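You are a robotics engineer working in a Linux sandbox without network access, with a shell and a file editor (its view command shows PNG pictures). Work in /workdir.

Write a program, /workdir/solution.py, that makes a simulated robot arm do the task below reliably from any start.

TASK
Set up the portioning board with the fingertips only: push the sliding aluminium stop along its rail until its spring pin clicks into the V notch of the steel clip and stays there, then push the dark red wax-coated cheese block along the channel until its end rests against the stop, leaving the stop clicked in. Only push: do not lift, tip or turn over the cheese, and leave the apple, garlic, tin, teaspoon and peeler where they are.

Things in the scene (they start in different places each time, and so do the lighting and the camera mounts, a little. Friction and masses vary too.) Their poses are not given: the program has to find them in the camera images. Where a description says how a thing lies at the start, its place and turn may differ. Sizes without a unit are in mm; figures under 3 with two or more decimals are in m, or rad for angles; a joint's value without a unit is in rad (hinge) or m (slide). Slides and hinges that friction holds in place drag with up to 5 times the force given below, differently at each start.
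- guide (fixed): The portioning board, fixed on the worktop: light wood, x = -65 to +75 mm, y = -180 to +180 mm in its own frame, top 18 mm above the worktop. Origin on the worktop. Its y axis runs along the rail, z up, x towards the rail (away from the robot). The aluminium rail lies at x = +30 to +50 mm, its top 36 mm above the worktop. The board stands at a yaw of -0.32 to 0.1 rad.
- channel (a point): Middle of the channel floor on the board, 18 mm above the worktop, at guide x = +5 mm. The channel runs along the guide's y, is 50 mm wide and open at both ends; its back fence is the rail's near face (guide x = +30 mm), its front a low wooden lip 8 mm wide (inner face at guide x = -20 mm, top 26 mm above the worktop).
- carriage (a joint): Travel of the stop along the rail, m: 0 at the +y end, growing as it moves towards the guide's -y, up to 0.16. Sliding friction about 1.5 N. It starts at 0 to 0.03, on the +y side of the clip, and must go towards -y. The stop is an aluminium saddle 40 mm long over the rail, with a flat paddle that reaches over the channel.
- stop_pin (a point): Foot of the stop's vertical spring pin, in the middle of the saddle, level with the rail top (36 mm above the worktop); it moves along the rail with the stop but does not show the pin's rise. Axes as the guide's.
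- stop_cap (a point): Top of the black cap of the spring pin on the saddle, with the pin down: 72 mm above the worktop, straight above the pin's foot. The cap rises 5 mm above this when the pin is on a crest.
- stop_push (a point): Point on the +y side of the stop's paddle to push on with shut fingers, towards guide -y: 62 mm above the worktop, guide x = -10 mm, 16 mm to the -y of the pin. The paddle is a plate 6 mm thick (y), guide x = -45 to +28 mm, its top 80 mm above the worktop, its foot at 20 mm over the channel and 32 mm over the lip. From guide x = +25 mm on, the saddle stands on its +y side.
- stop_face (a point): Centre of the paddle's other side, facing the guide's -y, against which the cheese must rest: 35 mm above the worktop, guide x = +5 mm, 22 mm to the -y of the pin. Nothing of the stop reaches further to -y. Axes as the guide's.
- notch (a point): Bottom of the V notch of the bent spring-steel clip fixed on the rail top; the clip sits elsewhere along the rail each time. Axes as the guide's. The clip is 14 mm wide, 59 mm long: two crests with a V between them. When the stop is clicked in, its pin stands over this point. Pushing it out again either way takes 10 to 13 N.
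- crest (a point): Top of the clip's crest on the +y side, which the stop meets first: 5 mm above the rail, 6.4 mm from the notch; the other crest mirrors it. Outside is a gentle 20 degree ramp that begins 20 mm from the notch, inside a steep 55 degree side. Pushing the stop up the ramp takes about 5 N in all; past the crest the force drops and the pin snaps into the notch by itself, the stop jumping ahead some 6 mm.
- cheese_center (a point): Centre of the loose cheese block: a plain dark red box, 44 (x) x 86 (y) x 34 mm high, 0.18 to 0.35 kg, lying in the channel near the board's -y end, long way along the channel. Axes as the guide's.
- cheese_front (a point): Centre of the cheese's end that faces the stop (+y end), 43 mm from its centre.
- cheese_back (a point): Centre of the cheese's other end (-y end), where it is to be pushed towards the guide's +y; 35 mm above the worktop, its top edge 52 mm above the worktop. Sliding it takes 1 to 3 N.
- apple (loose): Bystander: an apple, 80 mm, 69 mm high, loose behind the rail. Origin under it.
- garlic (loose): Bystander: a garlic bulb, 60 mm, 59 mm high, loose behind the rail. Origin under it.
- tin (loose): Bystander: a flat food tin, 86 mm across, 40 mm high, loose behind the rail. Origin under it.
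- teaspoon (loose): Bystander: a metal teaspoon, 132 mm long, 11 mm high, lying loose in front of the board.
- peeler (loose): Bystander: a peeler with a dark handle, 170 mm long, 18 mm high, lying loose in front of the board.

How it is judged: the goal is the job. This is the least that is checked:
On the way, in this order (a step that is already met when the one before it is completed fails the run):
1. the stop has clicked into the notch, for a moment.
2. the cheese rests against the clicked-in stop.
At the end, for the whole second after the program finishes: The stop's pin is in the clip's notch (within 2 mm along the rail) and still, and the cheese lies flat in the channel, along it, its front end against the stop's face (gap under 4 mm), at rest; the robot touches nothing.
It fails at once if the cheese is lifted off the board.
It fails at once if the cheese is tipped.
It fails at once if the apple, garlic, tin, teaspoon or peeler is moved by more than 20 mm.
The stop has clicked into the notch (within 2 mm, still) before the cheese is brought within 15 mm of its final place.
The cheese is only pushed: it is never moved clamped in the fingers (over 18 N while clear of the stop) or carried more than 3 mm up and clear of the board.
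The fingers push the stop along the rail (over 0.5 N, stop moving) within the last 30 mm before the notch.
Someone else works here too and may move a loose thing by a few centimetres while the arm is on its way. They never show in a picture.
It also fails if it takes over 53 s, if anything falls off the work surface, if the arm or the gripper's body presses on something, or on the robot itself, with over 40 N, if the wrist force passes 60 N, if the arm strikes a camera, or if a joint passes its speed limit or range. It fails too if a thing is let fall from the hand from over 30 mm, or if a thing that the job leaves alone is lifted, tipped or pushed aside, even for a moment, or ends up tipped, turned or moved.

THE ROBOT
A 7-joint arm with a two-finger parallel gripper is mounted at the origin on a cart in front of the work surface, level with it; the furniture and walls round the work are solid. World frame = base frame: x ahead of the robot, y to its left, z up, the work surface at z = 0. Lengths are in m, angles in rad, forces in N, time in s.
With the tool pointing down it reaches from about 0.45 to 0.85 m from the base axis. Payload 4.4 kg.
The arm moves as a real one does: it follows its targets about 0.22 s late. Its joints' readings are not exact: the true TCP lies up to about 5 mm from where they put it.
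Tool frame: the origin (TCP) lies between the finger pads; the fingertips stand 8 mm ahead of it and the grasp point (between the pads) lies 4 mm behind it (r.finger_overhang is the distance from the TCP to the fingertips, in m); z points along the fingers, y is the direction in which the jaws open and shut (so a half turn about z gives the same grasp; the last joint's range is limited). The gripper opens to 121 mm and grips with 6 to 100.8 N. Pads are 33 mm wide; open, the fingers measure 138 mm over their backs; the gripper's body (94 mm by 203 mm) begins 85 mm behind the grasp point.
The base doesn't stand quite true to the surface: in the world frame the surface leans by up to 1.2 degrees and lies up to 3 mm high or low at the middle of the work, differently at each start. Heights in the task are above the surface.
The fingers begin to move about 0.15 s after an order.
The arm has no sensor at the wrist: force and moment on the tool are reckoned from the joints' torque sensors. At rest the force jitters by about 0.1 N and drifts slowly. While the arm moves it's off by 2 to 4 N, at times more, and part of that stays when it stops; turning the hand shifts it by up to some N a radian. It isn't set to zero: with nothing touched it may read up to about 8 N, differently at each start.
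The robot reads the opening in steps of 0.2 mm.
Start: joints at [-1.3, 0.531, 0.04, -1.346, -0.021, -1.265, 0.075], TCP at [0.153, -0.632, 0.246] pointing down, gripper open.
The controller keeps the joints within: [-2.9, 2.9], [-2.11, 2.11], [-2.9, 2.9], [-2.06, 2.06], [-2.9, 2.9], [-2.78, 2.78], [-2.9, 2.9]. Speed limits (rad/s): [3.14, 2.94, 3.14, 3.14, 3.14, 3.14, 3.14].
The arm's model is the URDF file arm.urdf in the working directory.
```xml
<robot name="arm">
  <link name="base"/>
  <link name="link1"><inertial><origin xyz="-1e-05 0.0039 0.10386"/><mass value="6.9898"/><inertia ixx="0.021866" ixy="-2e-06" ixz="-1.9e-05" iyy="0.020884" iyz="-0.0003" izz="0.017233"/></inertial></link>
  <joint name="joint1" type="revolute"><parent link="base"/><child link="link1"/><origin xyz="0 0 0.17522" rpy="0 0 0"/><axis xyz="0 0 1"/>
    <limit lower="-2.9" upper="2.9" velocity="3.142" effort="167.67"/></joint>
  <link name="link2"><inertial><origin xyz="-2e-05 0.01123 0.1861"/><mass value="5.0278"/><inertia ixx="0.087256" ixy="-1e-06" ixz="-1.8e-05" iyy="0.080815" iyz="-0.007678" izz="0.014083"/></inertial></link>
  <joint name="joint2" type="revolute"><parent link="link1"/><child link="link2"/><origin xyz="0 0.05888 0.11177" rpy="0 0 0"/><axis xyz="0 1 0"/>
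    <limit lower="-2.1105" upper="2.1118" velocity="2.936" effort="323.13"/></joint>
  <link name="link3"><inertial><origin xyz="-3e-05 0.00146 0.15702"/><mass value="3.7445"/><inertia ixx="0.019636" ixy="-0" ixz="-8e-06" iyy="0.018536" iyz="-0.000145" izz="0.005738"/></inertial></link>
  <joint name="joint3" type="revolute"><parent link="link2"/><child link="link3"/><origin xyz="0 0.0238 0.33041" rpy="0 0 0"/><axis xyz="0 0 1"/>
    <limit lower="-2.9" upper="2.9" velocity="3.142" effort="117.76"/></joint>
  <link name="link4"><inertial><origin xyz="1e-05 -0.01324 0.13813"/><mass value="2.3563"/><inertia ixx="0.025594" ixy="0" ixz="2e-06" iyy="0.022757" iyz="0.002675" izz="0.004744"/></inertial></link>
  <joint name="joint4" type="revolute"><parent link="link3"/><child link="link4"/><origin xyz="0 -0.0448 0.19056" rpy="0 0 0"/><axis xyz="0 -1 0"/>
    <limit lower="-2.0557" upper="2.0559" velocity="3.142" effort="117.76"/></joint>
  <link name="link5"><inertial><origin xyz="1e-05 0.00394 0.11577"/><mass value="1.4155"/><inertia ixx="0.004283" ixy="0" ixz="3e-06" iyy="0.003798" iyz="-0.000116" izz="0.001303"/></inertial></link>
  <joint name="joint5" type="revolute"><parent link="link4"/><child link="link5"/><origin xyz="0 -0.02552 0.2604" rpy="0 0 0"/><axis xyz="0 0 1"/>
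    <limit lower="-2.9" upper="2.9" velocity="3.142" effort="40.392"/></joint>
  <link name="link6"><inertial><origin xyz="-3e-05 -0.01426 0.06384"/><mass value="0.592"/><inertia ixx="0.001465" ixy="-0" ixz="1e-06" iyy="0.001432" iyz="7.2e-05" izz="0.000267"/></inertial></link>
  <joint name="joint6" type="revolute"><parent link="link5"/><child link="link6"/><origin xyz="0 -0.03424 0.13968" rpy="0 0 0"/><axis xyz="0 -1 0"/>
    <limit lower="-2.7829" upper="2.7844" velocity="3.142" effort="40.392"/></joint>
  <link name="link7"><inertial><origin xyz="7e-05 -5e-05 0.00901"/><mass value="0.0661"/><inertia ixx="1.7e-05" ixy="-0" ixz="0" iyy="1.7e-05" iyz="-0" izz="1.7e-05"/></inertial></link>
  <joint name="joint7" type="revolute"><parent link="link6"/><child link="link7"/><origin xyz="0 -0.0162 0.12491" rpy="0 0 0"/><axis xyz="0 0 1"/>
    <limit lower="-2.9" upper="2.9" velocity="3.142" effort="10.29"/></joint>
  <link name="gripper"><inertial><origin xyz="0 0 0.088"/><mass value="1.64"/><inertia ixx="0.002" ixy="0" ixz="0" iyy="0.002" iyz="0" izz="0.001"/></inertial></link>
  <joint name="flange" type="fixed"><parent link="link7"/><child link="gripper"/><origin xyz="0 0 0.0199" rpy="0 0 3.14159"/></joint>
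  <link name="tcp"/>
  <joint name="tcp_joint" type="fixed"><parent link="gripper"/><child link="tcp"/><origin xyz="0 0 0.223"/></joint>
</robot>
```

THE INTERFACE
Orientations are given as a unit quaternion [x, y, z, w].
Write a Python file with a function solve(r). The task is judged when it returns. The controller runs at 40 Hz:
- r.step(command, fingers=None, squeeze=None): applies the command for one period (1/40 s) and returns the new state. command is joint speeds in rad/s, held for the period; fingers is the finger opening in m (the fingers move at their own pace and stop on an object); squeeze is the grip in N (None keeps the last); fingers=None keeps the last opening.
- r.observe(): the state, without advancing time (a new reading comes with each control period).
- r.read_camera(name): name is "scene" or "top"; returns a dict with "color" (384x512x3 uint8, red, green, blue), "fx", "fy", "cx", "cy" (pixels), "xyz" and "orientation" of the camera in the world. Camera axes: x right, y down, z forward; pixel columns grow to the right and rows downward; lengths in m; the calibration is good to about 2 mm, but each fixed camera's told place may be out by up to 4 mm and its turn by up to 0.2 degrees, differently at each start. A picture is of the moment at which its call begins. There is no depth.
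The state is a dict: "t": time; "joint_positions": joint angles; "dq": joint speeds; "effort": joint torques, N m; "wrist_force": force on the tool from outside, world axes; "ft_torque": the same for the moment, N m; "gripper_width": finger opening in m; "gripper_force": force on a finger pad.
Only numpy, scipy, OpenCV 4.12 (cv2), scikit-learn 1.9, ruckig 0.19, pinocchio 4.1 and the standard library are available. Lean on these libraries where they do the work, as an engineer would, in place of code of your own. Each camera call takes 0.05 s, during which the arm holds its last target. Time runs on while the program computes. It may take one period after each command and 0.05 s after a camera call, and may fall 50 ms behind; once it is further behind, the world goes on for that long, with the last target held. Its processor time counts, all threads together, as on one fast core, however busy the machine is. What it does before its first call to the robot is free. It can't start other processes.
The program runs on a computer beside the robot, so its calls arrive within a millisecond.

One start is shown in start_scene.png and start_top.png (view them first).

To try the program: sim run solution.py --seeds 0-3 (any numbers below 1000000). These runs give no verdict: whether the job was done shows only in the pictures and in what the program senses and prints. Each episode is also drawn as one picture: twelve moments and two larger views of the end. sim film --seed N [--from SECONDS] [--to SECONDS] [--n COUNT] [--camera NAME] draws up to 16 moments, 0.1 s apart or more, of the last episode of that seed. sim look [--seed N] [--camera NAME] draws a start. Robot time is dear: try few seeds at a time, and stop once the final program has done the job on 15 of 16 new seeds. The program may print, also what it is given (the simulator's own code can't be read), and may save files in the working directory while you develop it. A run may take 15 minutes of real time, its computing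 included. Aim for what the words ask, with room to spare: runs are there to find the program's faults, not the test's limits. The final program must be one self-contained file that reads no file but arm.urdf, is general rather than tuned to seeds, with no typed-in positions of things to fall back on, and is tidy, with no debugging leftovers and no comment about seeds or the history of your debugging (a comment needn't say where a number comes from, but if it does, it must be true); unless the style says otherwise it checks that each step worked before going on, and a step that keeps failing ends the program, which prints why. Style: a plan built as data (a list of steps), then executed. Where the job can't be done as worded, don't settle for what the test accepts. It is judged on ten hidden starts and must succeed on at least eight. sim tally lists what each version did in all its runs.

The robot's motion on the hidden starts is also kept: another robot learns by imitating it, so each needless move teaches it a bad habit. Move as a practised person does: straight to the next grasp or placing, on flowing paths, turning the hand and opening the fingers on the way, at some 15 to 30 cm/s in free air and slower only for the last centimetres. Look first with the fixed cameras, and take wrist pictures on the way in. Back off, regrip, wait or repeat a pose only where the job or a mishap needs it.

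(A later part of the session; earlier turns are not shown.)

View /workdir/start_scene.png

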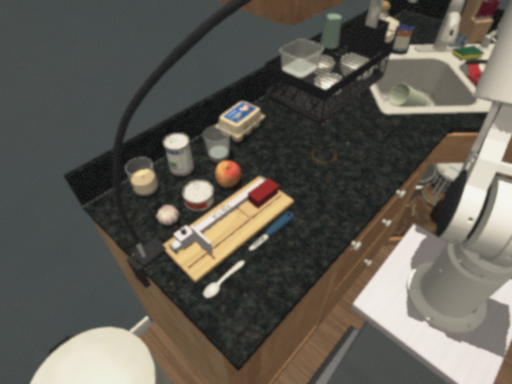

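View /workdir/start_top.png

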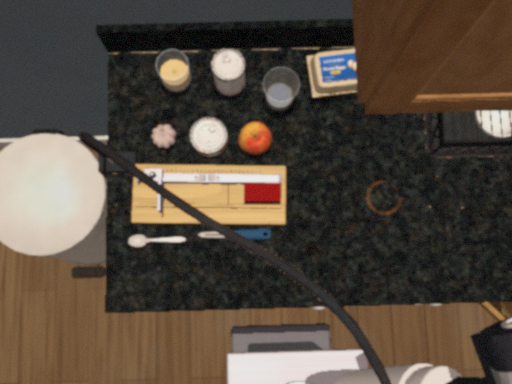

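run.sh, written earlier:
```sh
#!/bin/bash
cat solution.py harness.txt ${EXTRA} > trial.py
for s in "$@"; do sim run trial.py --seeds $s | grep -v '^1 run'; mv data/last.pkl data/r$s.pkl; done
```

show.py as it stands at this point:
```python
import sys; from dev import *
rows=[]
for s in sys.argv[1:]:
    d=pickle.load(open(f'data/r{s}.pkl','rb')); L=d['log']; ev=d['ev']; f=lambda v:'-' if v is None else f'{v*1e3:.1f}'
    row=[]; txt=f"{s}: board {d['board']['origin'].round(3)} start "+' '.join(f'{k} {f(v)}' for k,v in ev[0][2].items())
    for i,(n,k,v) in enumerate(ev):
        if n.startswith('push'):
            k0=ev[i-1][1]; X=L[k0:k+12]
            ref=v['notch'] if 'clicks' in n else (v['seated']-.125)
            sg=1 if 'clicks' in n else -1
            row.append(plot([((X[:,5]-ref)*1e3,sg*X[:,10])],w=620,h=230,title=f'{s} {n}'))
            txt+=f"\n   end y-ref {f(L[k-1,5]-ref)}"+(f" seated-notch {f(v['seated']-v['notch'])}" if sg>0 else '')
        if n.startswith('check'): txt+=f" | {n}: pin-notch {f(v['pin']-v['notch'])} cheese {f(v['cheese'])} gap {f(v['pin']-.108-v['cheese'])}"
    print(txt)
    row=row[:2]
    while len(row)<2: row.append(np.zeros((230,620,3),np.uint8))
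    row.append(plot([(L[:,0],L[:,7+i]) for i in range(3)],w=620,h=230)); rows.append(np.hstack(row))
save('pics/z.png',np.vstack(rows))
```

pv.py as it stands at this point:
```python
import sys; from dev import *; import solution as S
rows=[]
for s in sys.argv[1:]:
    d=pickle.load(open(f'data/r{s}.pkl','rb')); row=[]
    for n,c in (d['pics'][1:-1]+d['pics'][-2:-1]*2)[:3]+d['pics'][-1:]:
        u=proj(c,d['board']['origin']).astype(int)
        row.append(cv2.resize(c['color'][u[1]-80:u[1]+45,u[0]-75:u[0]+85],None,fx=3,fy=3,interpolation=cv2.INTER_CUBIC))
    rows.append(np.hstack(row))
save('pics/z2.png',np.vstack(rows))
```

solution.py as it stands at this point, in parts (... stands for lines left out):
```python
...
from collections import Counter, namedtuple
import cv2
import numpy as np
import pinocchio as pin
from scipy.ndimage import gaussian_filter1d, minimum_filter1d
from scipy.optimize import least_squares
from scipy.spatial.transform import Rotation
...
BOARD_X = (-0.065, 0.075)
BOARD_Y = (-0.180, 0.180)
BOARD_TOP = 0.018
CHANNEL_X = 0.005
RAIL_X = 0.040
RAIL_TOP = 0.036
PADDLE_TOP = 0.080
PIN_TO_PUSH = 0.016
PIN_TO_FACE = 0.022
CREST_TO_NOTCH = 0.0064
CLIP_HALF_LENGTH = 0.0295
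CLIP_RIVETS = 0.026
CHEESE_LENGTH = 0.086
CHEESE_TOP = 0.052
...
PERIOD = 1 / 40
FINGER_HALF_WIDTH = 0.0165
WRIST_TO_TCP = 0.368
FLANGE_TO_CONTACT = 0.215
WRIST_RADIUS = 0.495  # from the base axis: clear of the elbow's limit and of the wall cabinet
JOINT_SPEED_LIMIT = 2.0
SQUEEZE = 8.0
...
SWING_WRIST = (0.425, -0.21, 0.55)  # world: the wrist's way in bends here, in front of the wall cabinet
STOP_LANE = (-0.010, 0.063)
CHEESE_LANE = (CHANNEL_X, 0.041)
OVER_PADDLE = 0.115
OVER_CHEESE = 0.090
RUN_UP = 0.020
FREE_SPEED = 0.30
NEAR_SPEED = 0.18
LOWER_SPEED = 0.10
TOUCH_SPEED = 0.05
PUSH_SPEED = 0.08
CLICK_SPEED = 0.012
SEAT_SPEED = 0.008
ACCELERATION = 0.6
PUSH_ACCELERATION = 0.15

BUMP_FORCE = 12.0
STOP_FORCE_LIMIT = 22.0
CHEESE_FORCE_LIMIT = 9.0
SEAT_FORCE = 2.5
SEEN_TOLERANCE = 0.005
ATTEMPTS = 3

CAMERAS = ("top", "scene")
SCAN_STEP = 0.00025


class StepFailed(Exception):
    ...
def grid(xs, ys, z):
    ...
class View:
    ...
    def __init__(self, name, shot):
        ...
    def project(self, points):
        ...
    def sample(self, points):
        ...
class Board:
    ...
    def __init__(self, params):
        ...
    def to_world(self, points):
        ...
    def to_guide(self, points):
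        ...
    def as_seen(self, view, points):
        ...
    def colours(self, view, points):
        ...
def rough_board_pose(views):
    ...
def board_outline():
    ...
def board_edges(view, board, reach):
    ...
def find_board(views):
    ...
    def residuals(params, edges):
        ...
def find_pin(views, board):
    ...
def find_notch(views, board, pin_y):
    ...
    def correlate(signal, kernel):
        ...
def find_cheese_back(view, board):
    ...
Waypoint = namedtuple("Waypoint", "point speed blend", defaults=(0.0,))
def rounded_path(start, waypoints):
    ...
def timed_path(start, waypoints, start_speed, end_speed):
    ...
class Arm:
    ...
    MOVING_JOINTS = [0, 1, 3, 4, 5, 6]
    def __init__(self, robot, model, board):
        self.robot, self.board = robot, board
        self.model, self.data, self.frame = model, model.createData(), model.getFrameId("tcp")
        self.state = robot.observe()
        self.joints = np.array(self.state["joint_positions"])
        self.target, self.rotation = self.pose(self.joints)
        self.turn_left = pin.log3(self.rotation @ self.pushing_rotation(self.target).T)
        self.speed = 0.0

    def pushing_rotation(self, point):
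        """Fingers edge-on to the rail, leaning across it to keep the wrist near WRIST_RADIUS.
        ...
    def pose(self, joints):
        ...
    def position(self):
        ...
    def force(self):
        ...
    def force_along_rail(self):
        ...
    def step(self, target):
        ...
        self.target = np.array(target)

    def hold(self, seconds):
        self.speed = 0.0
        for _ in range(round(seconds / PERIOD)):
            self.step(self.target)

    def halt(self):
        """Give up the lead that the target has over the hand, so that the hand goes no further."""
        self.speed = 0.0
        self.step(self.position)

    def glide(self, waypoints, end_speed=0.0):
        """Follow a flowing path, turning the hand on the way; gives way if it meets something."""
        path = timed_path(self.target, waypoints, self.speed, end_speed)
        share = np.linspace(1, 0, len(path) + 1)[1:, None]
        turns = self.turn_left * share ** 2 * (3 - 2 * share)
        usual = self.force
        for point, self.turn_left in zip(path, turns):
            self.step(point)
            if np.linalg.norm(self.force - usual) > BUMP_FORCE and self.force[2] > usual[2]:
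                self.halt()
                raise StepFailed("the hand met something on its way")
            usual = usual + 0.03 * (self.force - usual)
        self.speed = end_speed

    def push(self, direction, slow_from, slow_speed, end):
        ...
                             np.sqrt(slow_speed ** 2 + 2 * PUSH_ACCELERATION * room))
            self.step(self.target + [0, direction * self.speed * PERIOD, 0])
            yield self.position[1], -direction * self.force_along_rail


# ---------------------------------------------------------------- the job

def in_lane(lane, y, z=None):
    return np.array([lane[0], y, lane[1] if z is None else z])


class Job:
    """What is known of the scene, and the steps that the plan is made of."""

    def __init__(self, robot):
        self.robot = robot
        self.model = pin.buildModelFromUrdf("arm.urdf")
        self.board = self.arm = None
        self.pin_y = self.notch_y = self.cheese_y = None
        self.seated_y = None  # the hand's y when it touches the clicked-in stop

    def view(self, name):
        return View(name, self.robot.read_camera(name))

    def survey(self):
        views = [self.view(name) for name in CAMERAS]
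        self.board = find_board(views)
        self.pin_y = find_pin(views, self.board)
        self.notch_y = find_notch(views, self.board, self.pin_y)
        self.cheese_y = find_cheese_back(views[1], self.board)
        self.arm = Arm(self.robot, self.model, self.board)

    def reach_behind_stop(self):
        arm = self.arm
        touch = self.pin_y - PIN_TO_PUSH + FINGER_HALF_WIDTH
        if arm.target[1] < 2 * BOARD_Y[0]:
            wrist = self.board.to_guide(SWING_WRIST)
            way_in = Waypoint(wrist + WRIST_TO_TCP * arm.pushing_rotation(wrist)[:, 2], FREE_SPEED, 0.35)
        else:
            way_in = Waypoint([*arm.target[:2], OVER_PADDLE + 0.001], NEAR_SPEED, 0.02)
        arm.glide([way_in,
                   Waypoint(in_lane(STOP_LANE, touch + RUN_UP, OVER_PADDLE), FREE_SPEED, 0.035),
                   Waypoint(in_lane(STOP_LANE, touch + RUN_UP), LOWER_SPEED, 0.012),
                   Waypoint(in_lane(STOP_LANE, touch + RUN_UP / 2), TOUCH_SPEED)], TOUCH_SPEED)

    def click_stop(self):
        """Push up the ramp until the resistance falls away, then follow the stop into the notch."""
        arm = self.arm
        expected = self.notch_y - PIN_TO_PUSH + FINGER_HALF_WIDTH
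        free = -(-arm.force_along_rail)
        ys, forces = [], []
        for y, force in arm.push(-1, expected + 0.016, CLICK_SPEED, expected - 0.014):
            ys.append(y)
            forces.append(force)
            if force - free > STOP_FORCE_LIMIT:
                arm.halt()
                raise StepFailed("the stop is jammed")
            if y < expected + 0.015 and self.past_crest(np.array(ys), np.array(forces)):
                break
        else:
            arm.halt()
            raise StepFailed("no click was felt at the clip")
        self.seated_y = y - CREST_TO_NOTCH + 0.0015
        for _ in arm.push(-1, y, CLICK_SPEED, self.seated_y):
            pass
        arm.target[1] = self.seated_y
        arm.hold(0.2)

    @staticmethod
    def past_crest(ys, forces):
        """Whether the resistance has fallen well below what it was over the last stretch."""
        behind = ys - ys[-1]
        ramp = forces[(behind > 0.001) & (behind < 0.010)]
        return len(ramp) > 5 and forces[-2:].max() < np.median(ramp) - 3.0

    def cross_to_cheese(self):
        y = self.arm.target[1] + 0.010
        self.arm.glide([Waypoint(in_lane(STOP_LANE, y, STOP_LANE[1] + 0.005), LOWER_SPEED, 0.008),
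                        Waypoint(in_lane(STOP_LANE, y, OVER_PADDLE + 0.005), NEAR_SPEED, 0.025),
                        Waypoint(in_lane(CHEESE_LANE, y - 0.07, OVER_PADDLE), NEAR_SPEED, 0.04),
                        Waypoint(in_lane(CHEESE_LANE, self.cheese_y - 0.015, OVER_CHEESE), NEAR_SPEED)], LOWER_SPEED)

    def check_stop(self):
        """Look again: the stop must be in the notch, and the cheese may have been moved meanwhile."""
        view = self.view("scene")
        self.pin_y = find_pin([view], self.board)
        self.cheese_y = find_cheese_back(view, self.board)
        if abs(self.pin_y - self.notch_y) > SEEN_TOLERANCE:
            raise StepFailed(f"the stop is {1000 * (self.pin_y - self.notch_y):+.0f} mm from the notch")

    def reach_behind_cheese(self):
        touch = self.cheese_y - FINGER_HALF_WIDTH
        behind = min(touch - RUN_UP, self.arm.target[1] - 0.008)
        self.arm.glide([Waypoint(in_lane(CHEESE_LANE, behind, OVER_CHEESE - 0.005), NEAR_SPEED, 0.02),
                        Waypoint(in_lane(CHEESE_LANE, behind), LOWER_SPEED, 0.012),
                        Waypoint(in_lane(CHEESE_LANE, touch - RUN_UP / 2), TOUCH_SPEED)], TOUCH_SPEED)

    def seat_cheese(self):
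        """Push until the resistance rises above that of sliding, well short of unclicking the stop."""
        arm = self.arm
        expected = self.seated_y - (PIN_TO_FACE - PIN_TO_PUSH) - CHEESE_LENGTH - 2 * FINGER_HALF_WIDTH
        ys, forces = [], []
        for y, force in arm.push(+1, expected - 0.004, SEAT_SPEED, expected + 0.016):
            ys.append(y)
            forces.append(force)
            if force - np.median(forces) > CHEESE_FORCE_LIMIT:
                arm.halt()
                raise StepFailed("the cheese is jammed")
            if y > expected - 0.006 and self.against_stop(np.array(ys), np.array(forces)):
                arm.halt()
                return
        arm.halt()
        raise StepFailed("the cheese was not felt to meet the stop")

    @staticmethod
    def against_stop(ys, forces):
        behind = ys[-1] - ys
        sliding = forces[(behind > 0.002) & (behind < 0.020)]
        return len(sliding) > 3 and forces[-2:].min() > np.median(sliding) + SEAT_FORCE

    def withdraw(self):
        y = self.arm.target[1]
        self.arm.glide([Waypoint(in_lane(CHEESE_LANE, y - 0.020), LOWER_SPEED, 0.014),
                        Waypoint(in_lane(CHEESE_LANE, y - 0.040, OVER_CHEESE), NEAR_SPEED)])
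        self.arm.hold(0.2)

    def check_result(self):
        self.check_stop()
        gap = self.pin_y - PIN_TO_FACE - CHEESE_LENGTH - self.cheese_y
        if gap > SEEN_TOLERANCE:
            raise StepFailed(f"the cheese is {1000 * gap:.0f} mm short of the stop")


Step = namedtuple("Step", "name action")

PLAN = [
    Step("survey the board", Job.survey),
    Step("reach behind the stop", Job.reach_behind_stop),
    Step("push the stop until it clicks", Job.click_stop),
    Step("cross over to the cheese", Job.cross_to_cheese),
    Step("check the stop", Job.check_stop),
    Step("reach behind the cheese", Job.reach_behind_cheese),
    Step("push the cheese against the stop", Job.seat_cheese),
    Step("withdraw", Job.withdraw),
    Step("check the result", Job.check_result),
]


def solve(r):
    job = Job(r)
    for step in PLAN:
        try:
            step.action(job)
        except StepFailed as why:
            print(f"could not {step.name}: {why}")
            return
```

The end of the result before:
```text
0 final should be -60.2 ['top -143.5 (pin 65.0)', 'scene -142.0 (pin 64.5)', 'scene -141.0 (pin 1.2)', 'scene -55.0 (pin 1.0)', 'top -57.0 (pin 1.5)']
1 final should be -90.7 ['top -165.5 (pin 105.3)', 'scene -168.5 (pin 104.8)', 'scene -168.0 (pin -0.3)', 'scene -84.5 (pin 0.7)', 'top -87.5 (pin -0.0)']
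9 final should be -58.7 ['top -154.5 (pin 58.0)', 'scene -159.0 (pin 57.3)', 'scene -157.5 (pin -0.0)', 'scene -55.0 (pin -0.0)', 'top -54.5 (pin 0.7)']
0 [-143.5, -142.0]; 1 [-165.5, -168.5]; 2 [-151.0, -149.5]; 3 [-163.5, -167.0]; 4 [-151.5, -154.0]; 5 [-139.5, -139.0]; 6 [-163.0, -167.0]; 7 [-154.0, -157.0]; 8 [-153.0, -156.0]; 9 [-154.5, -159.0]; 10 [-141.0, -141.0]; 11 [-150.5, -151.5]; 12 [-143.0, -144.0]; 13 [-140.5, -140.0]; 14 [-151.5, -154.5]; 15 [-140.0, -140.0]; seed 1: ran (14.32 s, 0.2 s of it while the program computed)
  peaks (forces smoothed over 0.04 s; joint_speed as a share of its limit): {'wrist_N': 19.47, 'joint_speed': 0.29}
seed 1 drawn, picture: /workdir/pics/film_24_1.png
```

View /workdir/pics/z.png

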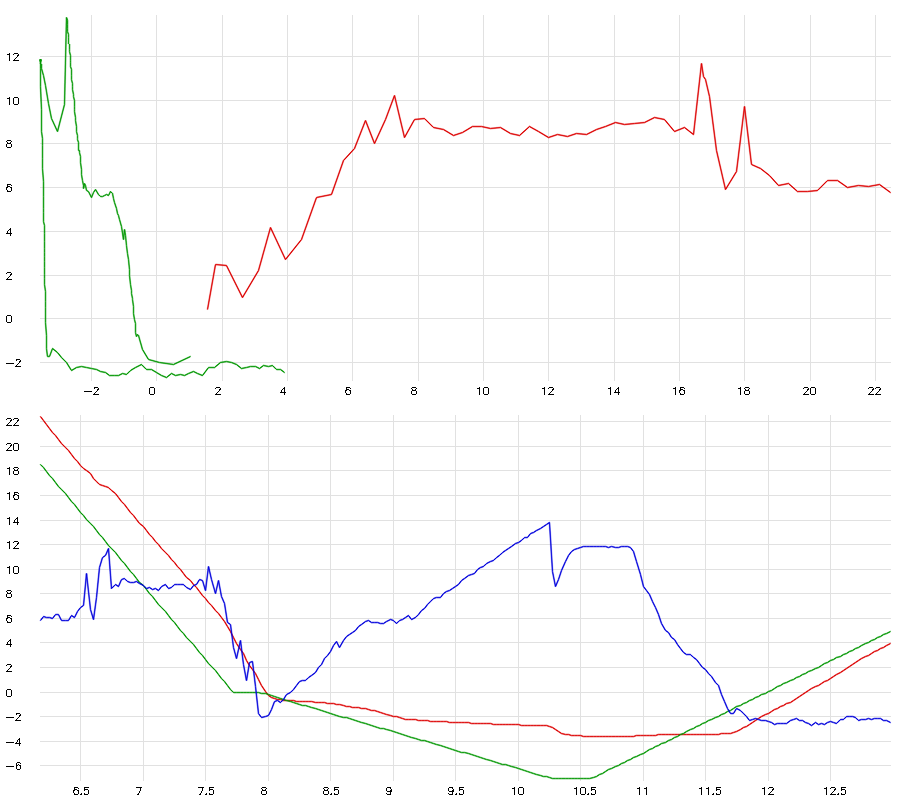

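```bash
cd /workdir; python - <<'E'
s=open('solution.py').read()
def rep(a,b):
    global s
    assert a in s,a
    s=s.replace(a,b)
rep("SEAT_SPEED = 0.008","SEAT_SPEED = 0.007")
rep('''BUMP_FORCE = 12.0
STOP_FORCE_LIMIT = 22.0
CHEESE_FORCE_LIMIT = 9.0
SEAT_FORCE = 2.5
SEEN_TOLERANCE''','''# Forces, in N, all taken as changes because the reading has no true zero.
CLICK_DROP = 3.0
SEAT_RISE = 2.5
BUMP_FORCE = 15.0
STOP_FORCE_LIMIT = 25.0
CHEESE_FORCE_LIMIT = 9.0

SEEN_TOLERANCE''')
rep('''        self.speed = 0.0

    def pushing_rotation''','''        self.speed = 0.0
        self.free_force = self.force

    def pushing_rotation''')
rep("        usual = self.force\n","")
rep("np.linalg.norm(self.force - usual) > BUMP_FORCE and self.force[2] > usual[2]","np.linalg.norm(self.force - self.free_force) > BUMP_FORCE")
rep("usual = usual + 0.03 * (self.force - usual)","self.free_force += 0.03 * (self.force - self.free_force)")
rep("                self.halt()\n                raise StepFailed(\"the hand","                raise StepFailed(\"the hand")
a=s.index("def in_lane")
s=s[:a]+'''def in_lane(lane, y, z=None):
    return np.array([lane[0], y, lane[1] if z is None else z])


def level_before(trace, near, far):
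    """Median resistance over the stretch from near to far behind a push's latest (y, force); nan if unknown."""
    ys, forces = np.array(trace).T
    behind = abs(ys - ys[-1])
    stretch = forces[(behind > near) & (behind < far)]
    return np.median(stretch) if len(stretch) > 3 else np.nan


class Job:
    """What is known of the scene, and the actions that the plan is made of."""

    def __init__(self, robot):
        self.robot = robot
        self.model = pin.buildModelFromUrdf("arm.urdf")
        self.board = self.arm = None
        self.pin_y = self.notch_y = self.cheese_y = None
        self.seated_y = None  # the hand's y when it touches the clicked-in stop

    def view(self, name):
        return View(name, self.robot.read_camera(name))

    def survey(self):
        views = top, scene = self.view("top"), self.view("scene")
        self.board = find_board(views)
        self.pin_y = find_pin(views, self.board)
        self.notch_y = find_notch(views, self.board, self.pin_y)
        self.cheese_y = find_cheese_back(scene, self.board)
        self.seated_y = self.notch_y - PIN_TO_PUSH + FINGER_HALF_WIDTH
        self.arm = Arm(self.robot, self.model, self.board)

    def reach_behind_stop(self):
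        arm = self.arm
        if self.pin_y < self.notch_y:
            raise StepFailed("the stop is beyond the notch")
        wrist = self.board.to_guide(SWING_WRIST)
        if arm.target[1] < wrist[1]:
            way_in = Waypoint(wrist + WRIST_TO_TCP * arm.pushing_rotation(wrist)[:, 2], FREE_SPEED, 0.35)
        else:
            way_in = Waypoint([*arm.target[:2], OVER_PADDLE + 0.005], NEAR_SPEED, 0.02)
        touch = self.pin_y - PIN_TO_PUSH + FINGER_HALF_WIDTH
        arm.glide([way_in,
                   Waypoint(in_lane(STOP_LANE, touch + RUN_UP, OVER_PADDLE), FREE_SPEED, 0.035),
                   Waypoint(in_lane(STOP_LANE, touch + RUN_UP), LOWER_SPEED, 0.012),
                   Waypoint(in_lane(STOP_LANE, touch + RUN_UP / 2), TOUCH_SPEED)], TOUCH_SPEED)

    def click_stop(self):
        """Push up the ramp until the resistance falls away, then follow the stop into the notch."""
        arm, trace = self.arm, []
        expected = self.notch_y - PIN_TO_PUSH + FINGER_HALF_WIDTH
        for y, force in arm.push(-1, expected + 0.016, CLICK_SPEED, expected - 0.014):
            trace.append((y, force))
            if force - trace[0][1] > STOP_FORCE_LIMIT:
                raise StepFailed("the stop is jammed")
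            latest = max(f for _, f in trace[-2:])
            if y < expected + 0.015 and latest < level_before(trace, 0.001, 0.010) - CLICK_DROP:
                break
        else:
            raise StepFailed("no click was felt at the clip")
        self.seated_y = y - CREST_TO_NOTCH
        arm.creep_to(in_lane(STOP_LANE, self.seated_y), CLICK_SPEED)
        arm.hold(0.2)

    def cross_to_cheese(self):
        y = self.arm.target[1] + 0.010
        self.arm.glide([Waypoint(self.arm.target + [0, 0.010, 0.005], LOWER_SPEED, 0.008),
                        Waypoint(in_lane(STOP_LANE, y, OVER_PADDLE + 0.005), NEAR_SPEED, 0.025),
                        Waypoint(in_lane(CHEESE_LANE, y - 0.07, OVER_PADDLE), NEAR_SPEED, 0.04),
                        Waypoint(in_lane(CHEESE_LANE, self.cheese_y - 0.015, OVER_CHEESE), NEAR_SPEED)], LOWER_SPEED)

    def look_again(self):
        """Find the stop and the cheese afresh; someone may have moved the cheese meanwhile."""
        view = self.view("scene")
        self.pin_y = find_pin([view], self.board)
        self.cheese_y = find_cheese_back(view, self.board)

    def check_stop(self):
        if abs(self.pin_y - self.notch_y) > SEEN_TOLERANCE:
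            raise StepFailed(f"the stop is {1000 * (self.pin_y - self.notch_y):+.0f} mm from the notch")

    def reach_behind_cheese(self):
        touch = self.cheese_y - FINGER_HALF_WIDTH
        behind = min(touch - RUN_UP, self.arm.target[1] - 0.008)
        self.arm.glide([Waypoint(in_lane(CHEESE_LANE, behind, OVER_CHEESE - 0.005), NEAR_SPEED, 0.02),
                        Waypoint(in_lane(CHEESE_LANE, behind), LOWER_SPEED, 0.012),
                        Waypoint(in_lane(CHEESE_LANE, touch - RUN_UP / 2), TOUCH_SPEED)], TOUCH_SPEED)

    def seat_cheese(self):
        """Push until the resistance rises above that of sliding, short of what would unclick the stop."""
        arm, trace = self.arm, []
        expected = self.seated_y - (PIN_TO_FACE - PIN_TO_PUSH) - CHEESE_LENGTH - 2 * FINGER_HALF_WIDTH
        for y, force in arm.push(+1, expected - 0.002, SEAT_SPEED, expected + 0.014):
            trace.append((y, force))
            rise = min(f for _, f in trace[-2:]) - level_before(trace, 0.002, 0.020)
            if y > expected - 0.005 and rise > SEAT_RISE:
                arm.halt()
                return
            if rise > CHEESE_FORCE_LIMIT:
                raise StepFailed("the cheese is jammed")
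        raise StepFailed("the cheese was not felt to meet the stop")

    def withdraw(self):
        here = self.arm.target
        self.arm.glide([Waypoint(here + [0, -0.018, 0.004], LOWER_SPEED, 0.014),
                        Waypoint(in_lane(CHEESE_LANE, here[1] - 0.035, OVER_CHEESE), NEAR_SPEED)])
        self.arm.hold(0.2)

    def check_cheese(self):
        gap = self.pin_y - PIN_TO_FACE - CHEESE_LENGTH - self.cheese_y
        if gap > SEEN_TOLERANCE:
            raise StepFailed(f"the cheese is {1000 * gap:.0f} mm short of the stop")

    def pause(self):
        """After a failure, stop pressing and let the arm come to rest."""
        if self.arm is not None:
            self.arm.halt()
            self.arm.hold(0.3)


# A step that fails is followed by the step named in on_failure, or else tried again.
Step = namedtuple("Step", "name action on_failure", defaults=(None,))

PLAN = [
    Step("survey the board", Job.survey),
    Step("reach behind the stop", Job.reach_behind_stop),
    Step("push the stop until it clicks", Job.click_stop, "cross over to the cheese"),
    Step("cross over to the cheese", Job.cross_to_cheese),
    Step("look in passing", Job.look_again),
    Step("check that the stop clicked in", Job.check_stop, "reach behind the stop"),
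    Step("reach behind the cheese", Job.reach_behind_cheese, "withdraw"),
    Step("push the cheese against the stop", Job.seat_cheese, "withdraw"),
    Step("withdraw", Job.withdraw),
    Step("look at the result", Job.look_again),
    Step("check that the stop stayed in", Job.check_stop, "reach behind the stop"),
    Step("check that the cheese is home", Job.check_cheese, "reach behind the cheese"),
]


def solve(r):
    job, failures = Job(r), Counter()
    names = [step.name for step in PLAN]
    index = 0
    while index < len(PLAN):
        step = PLAN[index]
        try:
            step.action(job)
            index += 1
        except StepFailed as why:
            job.pause()
            failures[step.name] += 1
            print(f"Failed to {step.name}: {why}.")
            if failures[step.name] == ATTEMPTS:
                print(f"Giving up after {ATTEMPTS} attempts.")
                return
            index = names.index(step.on_failure or step.name)
    print("The stop is clicked in and the cheese rests against it.")
'''
rep('''    def halt(self):''','''    def creep_to(self, point, speed):
        """Move the target a short way in a straight line, at a steady speed."""
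        periods = int(np.linalg.norm(point - self.target) / (speed * PERIOD)) + 1
        for target in np.linspace(self.target, point, periods + 1)[1:]:
            self.step(target)

    def halt(self):''')
rep('''        views = top, scene = self.view("top"), self.view("scene")
''','''        scene = self.view("scene")
        views = [self.view("top"), scene]
''')
open('solution.py','w').write(s)
s=open('show.py').read()
s=s.replace("n.startswith('check')","n.startswith('look')")
open('show.py','w').write(s)
s=open('pv.py').read()
s=s.replace("(d['pics'][1:-1]+d['pics'][-2:-1]*2)[:3]","[d['pics'][0],d['pics'][2],d['pics'][-2]]")
open('pv.py','w').write(s)
E
./run.sh 2 3 8 11 14; python show.py 2 3 8 11 14; python pv.py 2 3 8 11 14
```

View /workdir/pics/z.png

View /workdir/pics/z2.png

```text
seed 2: ran (14.78 s, 0.21 s of it while the program computed)
  peaks (forces smoothed over 0.04 s; joint_speed as a share of its limit): {'wrist_N': 10.55, 'joint_speed': 0.34}
  printed:
    The stop is clicked in and the cheese rests against it.
seed 2 drawn, picture: /workdir/pics/film_25_2.png
seed 3: ran (14.87 s, 0.2 s of it while the program computed)
  peaks (forces smoothed over 0.04 s; joint_speed as a share of its limit): {'wrist_N': 13.35, 'joint_speed': 0.32}
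  printed:
    The stop is clicked in and the cheese rests against it.
seed 3 drawn, picture: /workdir/pics/film_26_3.png
seed 8: ran (14.72 s, 0.22 s of it while the program computed)
  peaks (forces smoothed over 0.04 s; joint_speed as a share of its limit): {'wrist_N': 12.74, 'joint_speed': 0.31}
  printed:
    The stop is clicked in and the cheese rests against it.
seed 8 drawn, picture: /workdir/pics/film_27_8.png
seed 11: ran (14.7 s, 0.3 s of it while the program computed)
  peaks (forces smoothed over 0.04 s; joint_speed as a share of its limit): {'wrist_N': 12.52, 'joint_speed': 0.34}
  printed:
    The stop is clicked in and the cheese rests against it.
seed 11 drawn, picture: /workdir/pics/film_28_11.png
seed 14: ran (14.55 s, 0.2 s of it while the program computed)
  peaks (forces smoothed over 0.04 s; joint_speed as a share of its limit): {'wrist_N': 7.73, 'joint_speed': 0.3}
  printed:
    The stop is clicked in and the cheese rests against it.
seed 14 drawn, picture: /workdir/pics/film_29_14.png
2: board [ 0.46   0.137 -0.001] start pin 132.8 notch 36.3 cheese -149.5 seated 36.8
   end y-ref -5.6 seated-notch -6.1 | look in passing: pin-notch -0.5 cheese -150.5 gap 78.2
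   end y-ref 1.4 | look at the result: pin-notch 0.2 cheese -67.0 gap -4.5
3: board [ 0.446  0.149 -0.001] start pin 130.0 notch 17.5 cheese -167.0 seated 18.0
   end y-ref -1.2 seated-notch -2.8 | look in passing: pin-notch -0.0 cheese -164.5 gap 74.0
   end y-ref 2.7 | look at the result: pin-notch 0.2 cheese -84.5 gap -5.8
8: board [0.454 0.19  0.002] start pin 123.5 notch 14.3 cheese -156.0 seated 14.8
   end y-ref -2.1 seated-notch -3.6 | look in passing: pin-notch 0.7 cheese -155.5 gap 62.5
   end y-ref 2.2 | look at the result: pin-notch 0.7 cheese -90.0 gap -3.0
11: board [ 0.515  0.112 -0.001] start pin 130.8 notch 49.0 cheese -151.5 seated 49.5
   end y-ref -1.1 seated-notch -1.9 | look in passing: pin-notch 0.5 cheese -151.5 gap 93.0
   end y-ref 1.6 | look at the result: pin-notch 1.2 cheese -54.5 gap -3.3
14: board [0.441 0.061 0.001] start pin 114.3 notch 25.5 cheese -154.5 seated 26.0
   end y-ref -6.9 seated-notch -7.8 | look in passing: pin-notch -0.8 cheese -154.5 gap 71.2
   end y-ref 2.6 | look at the result: pin-notch 0.7 cheese -75.5 gap -6.3
```

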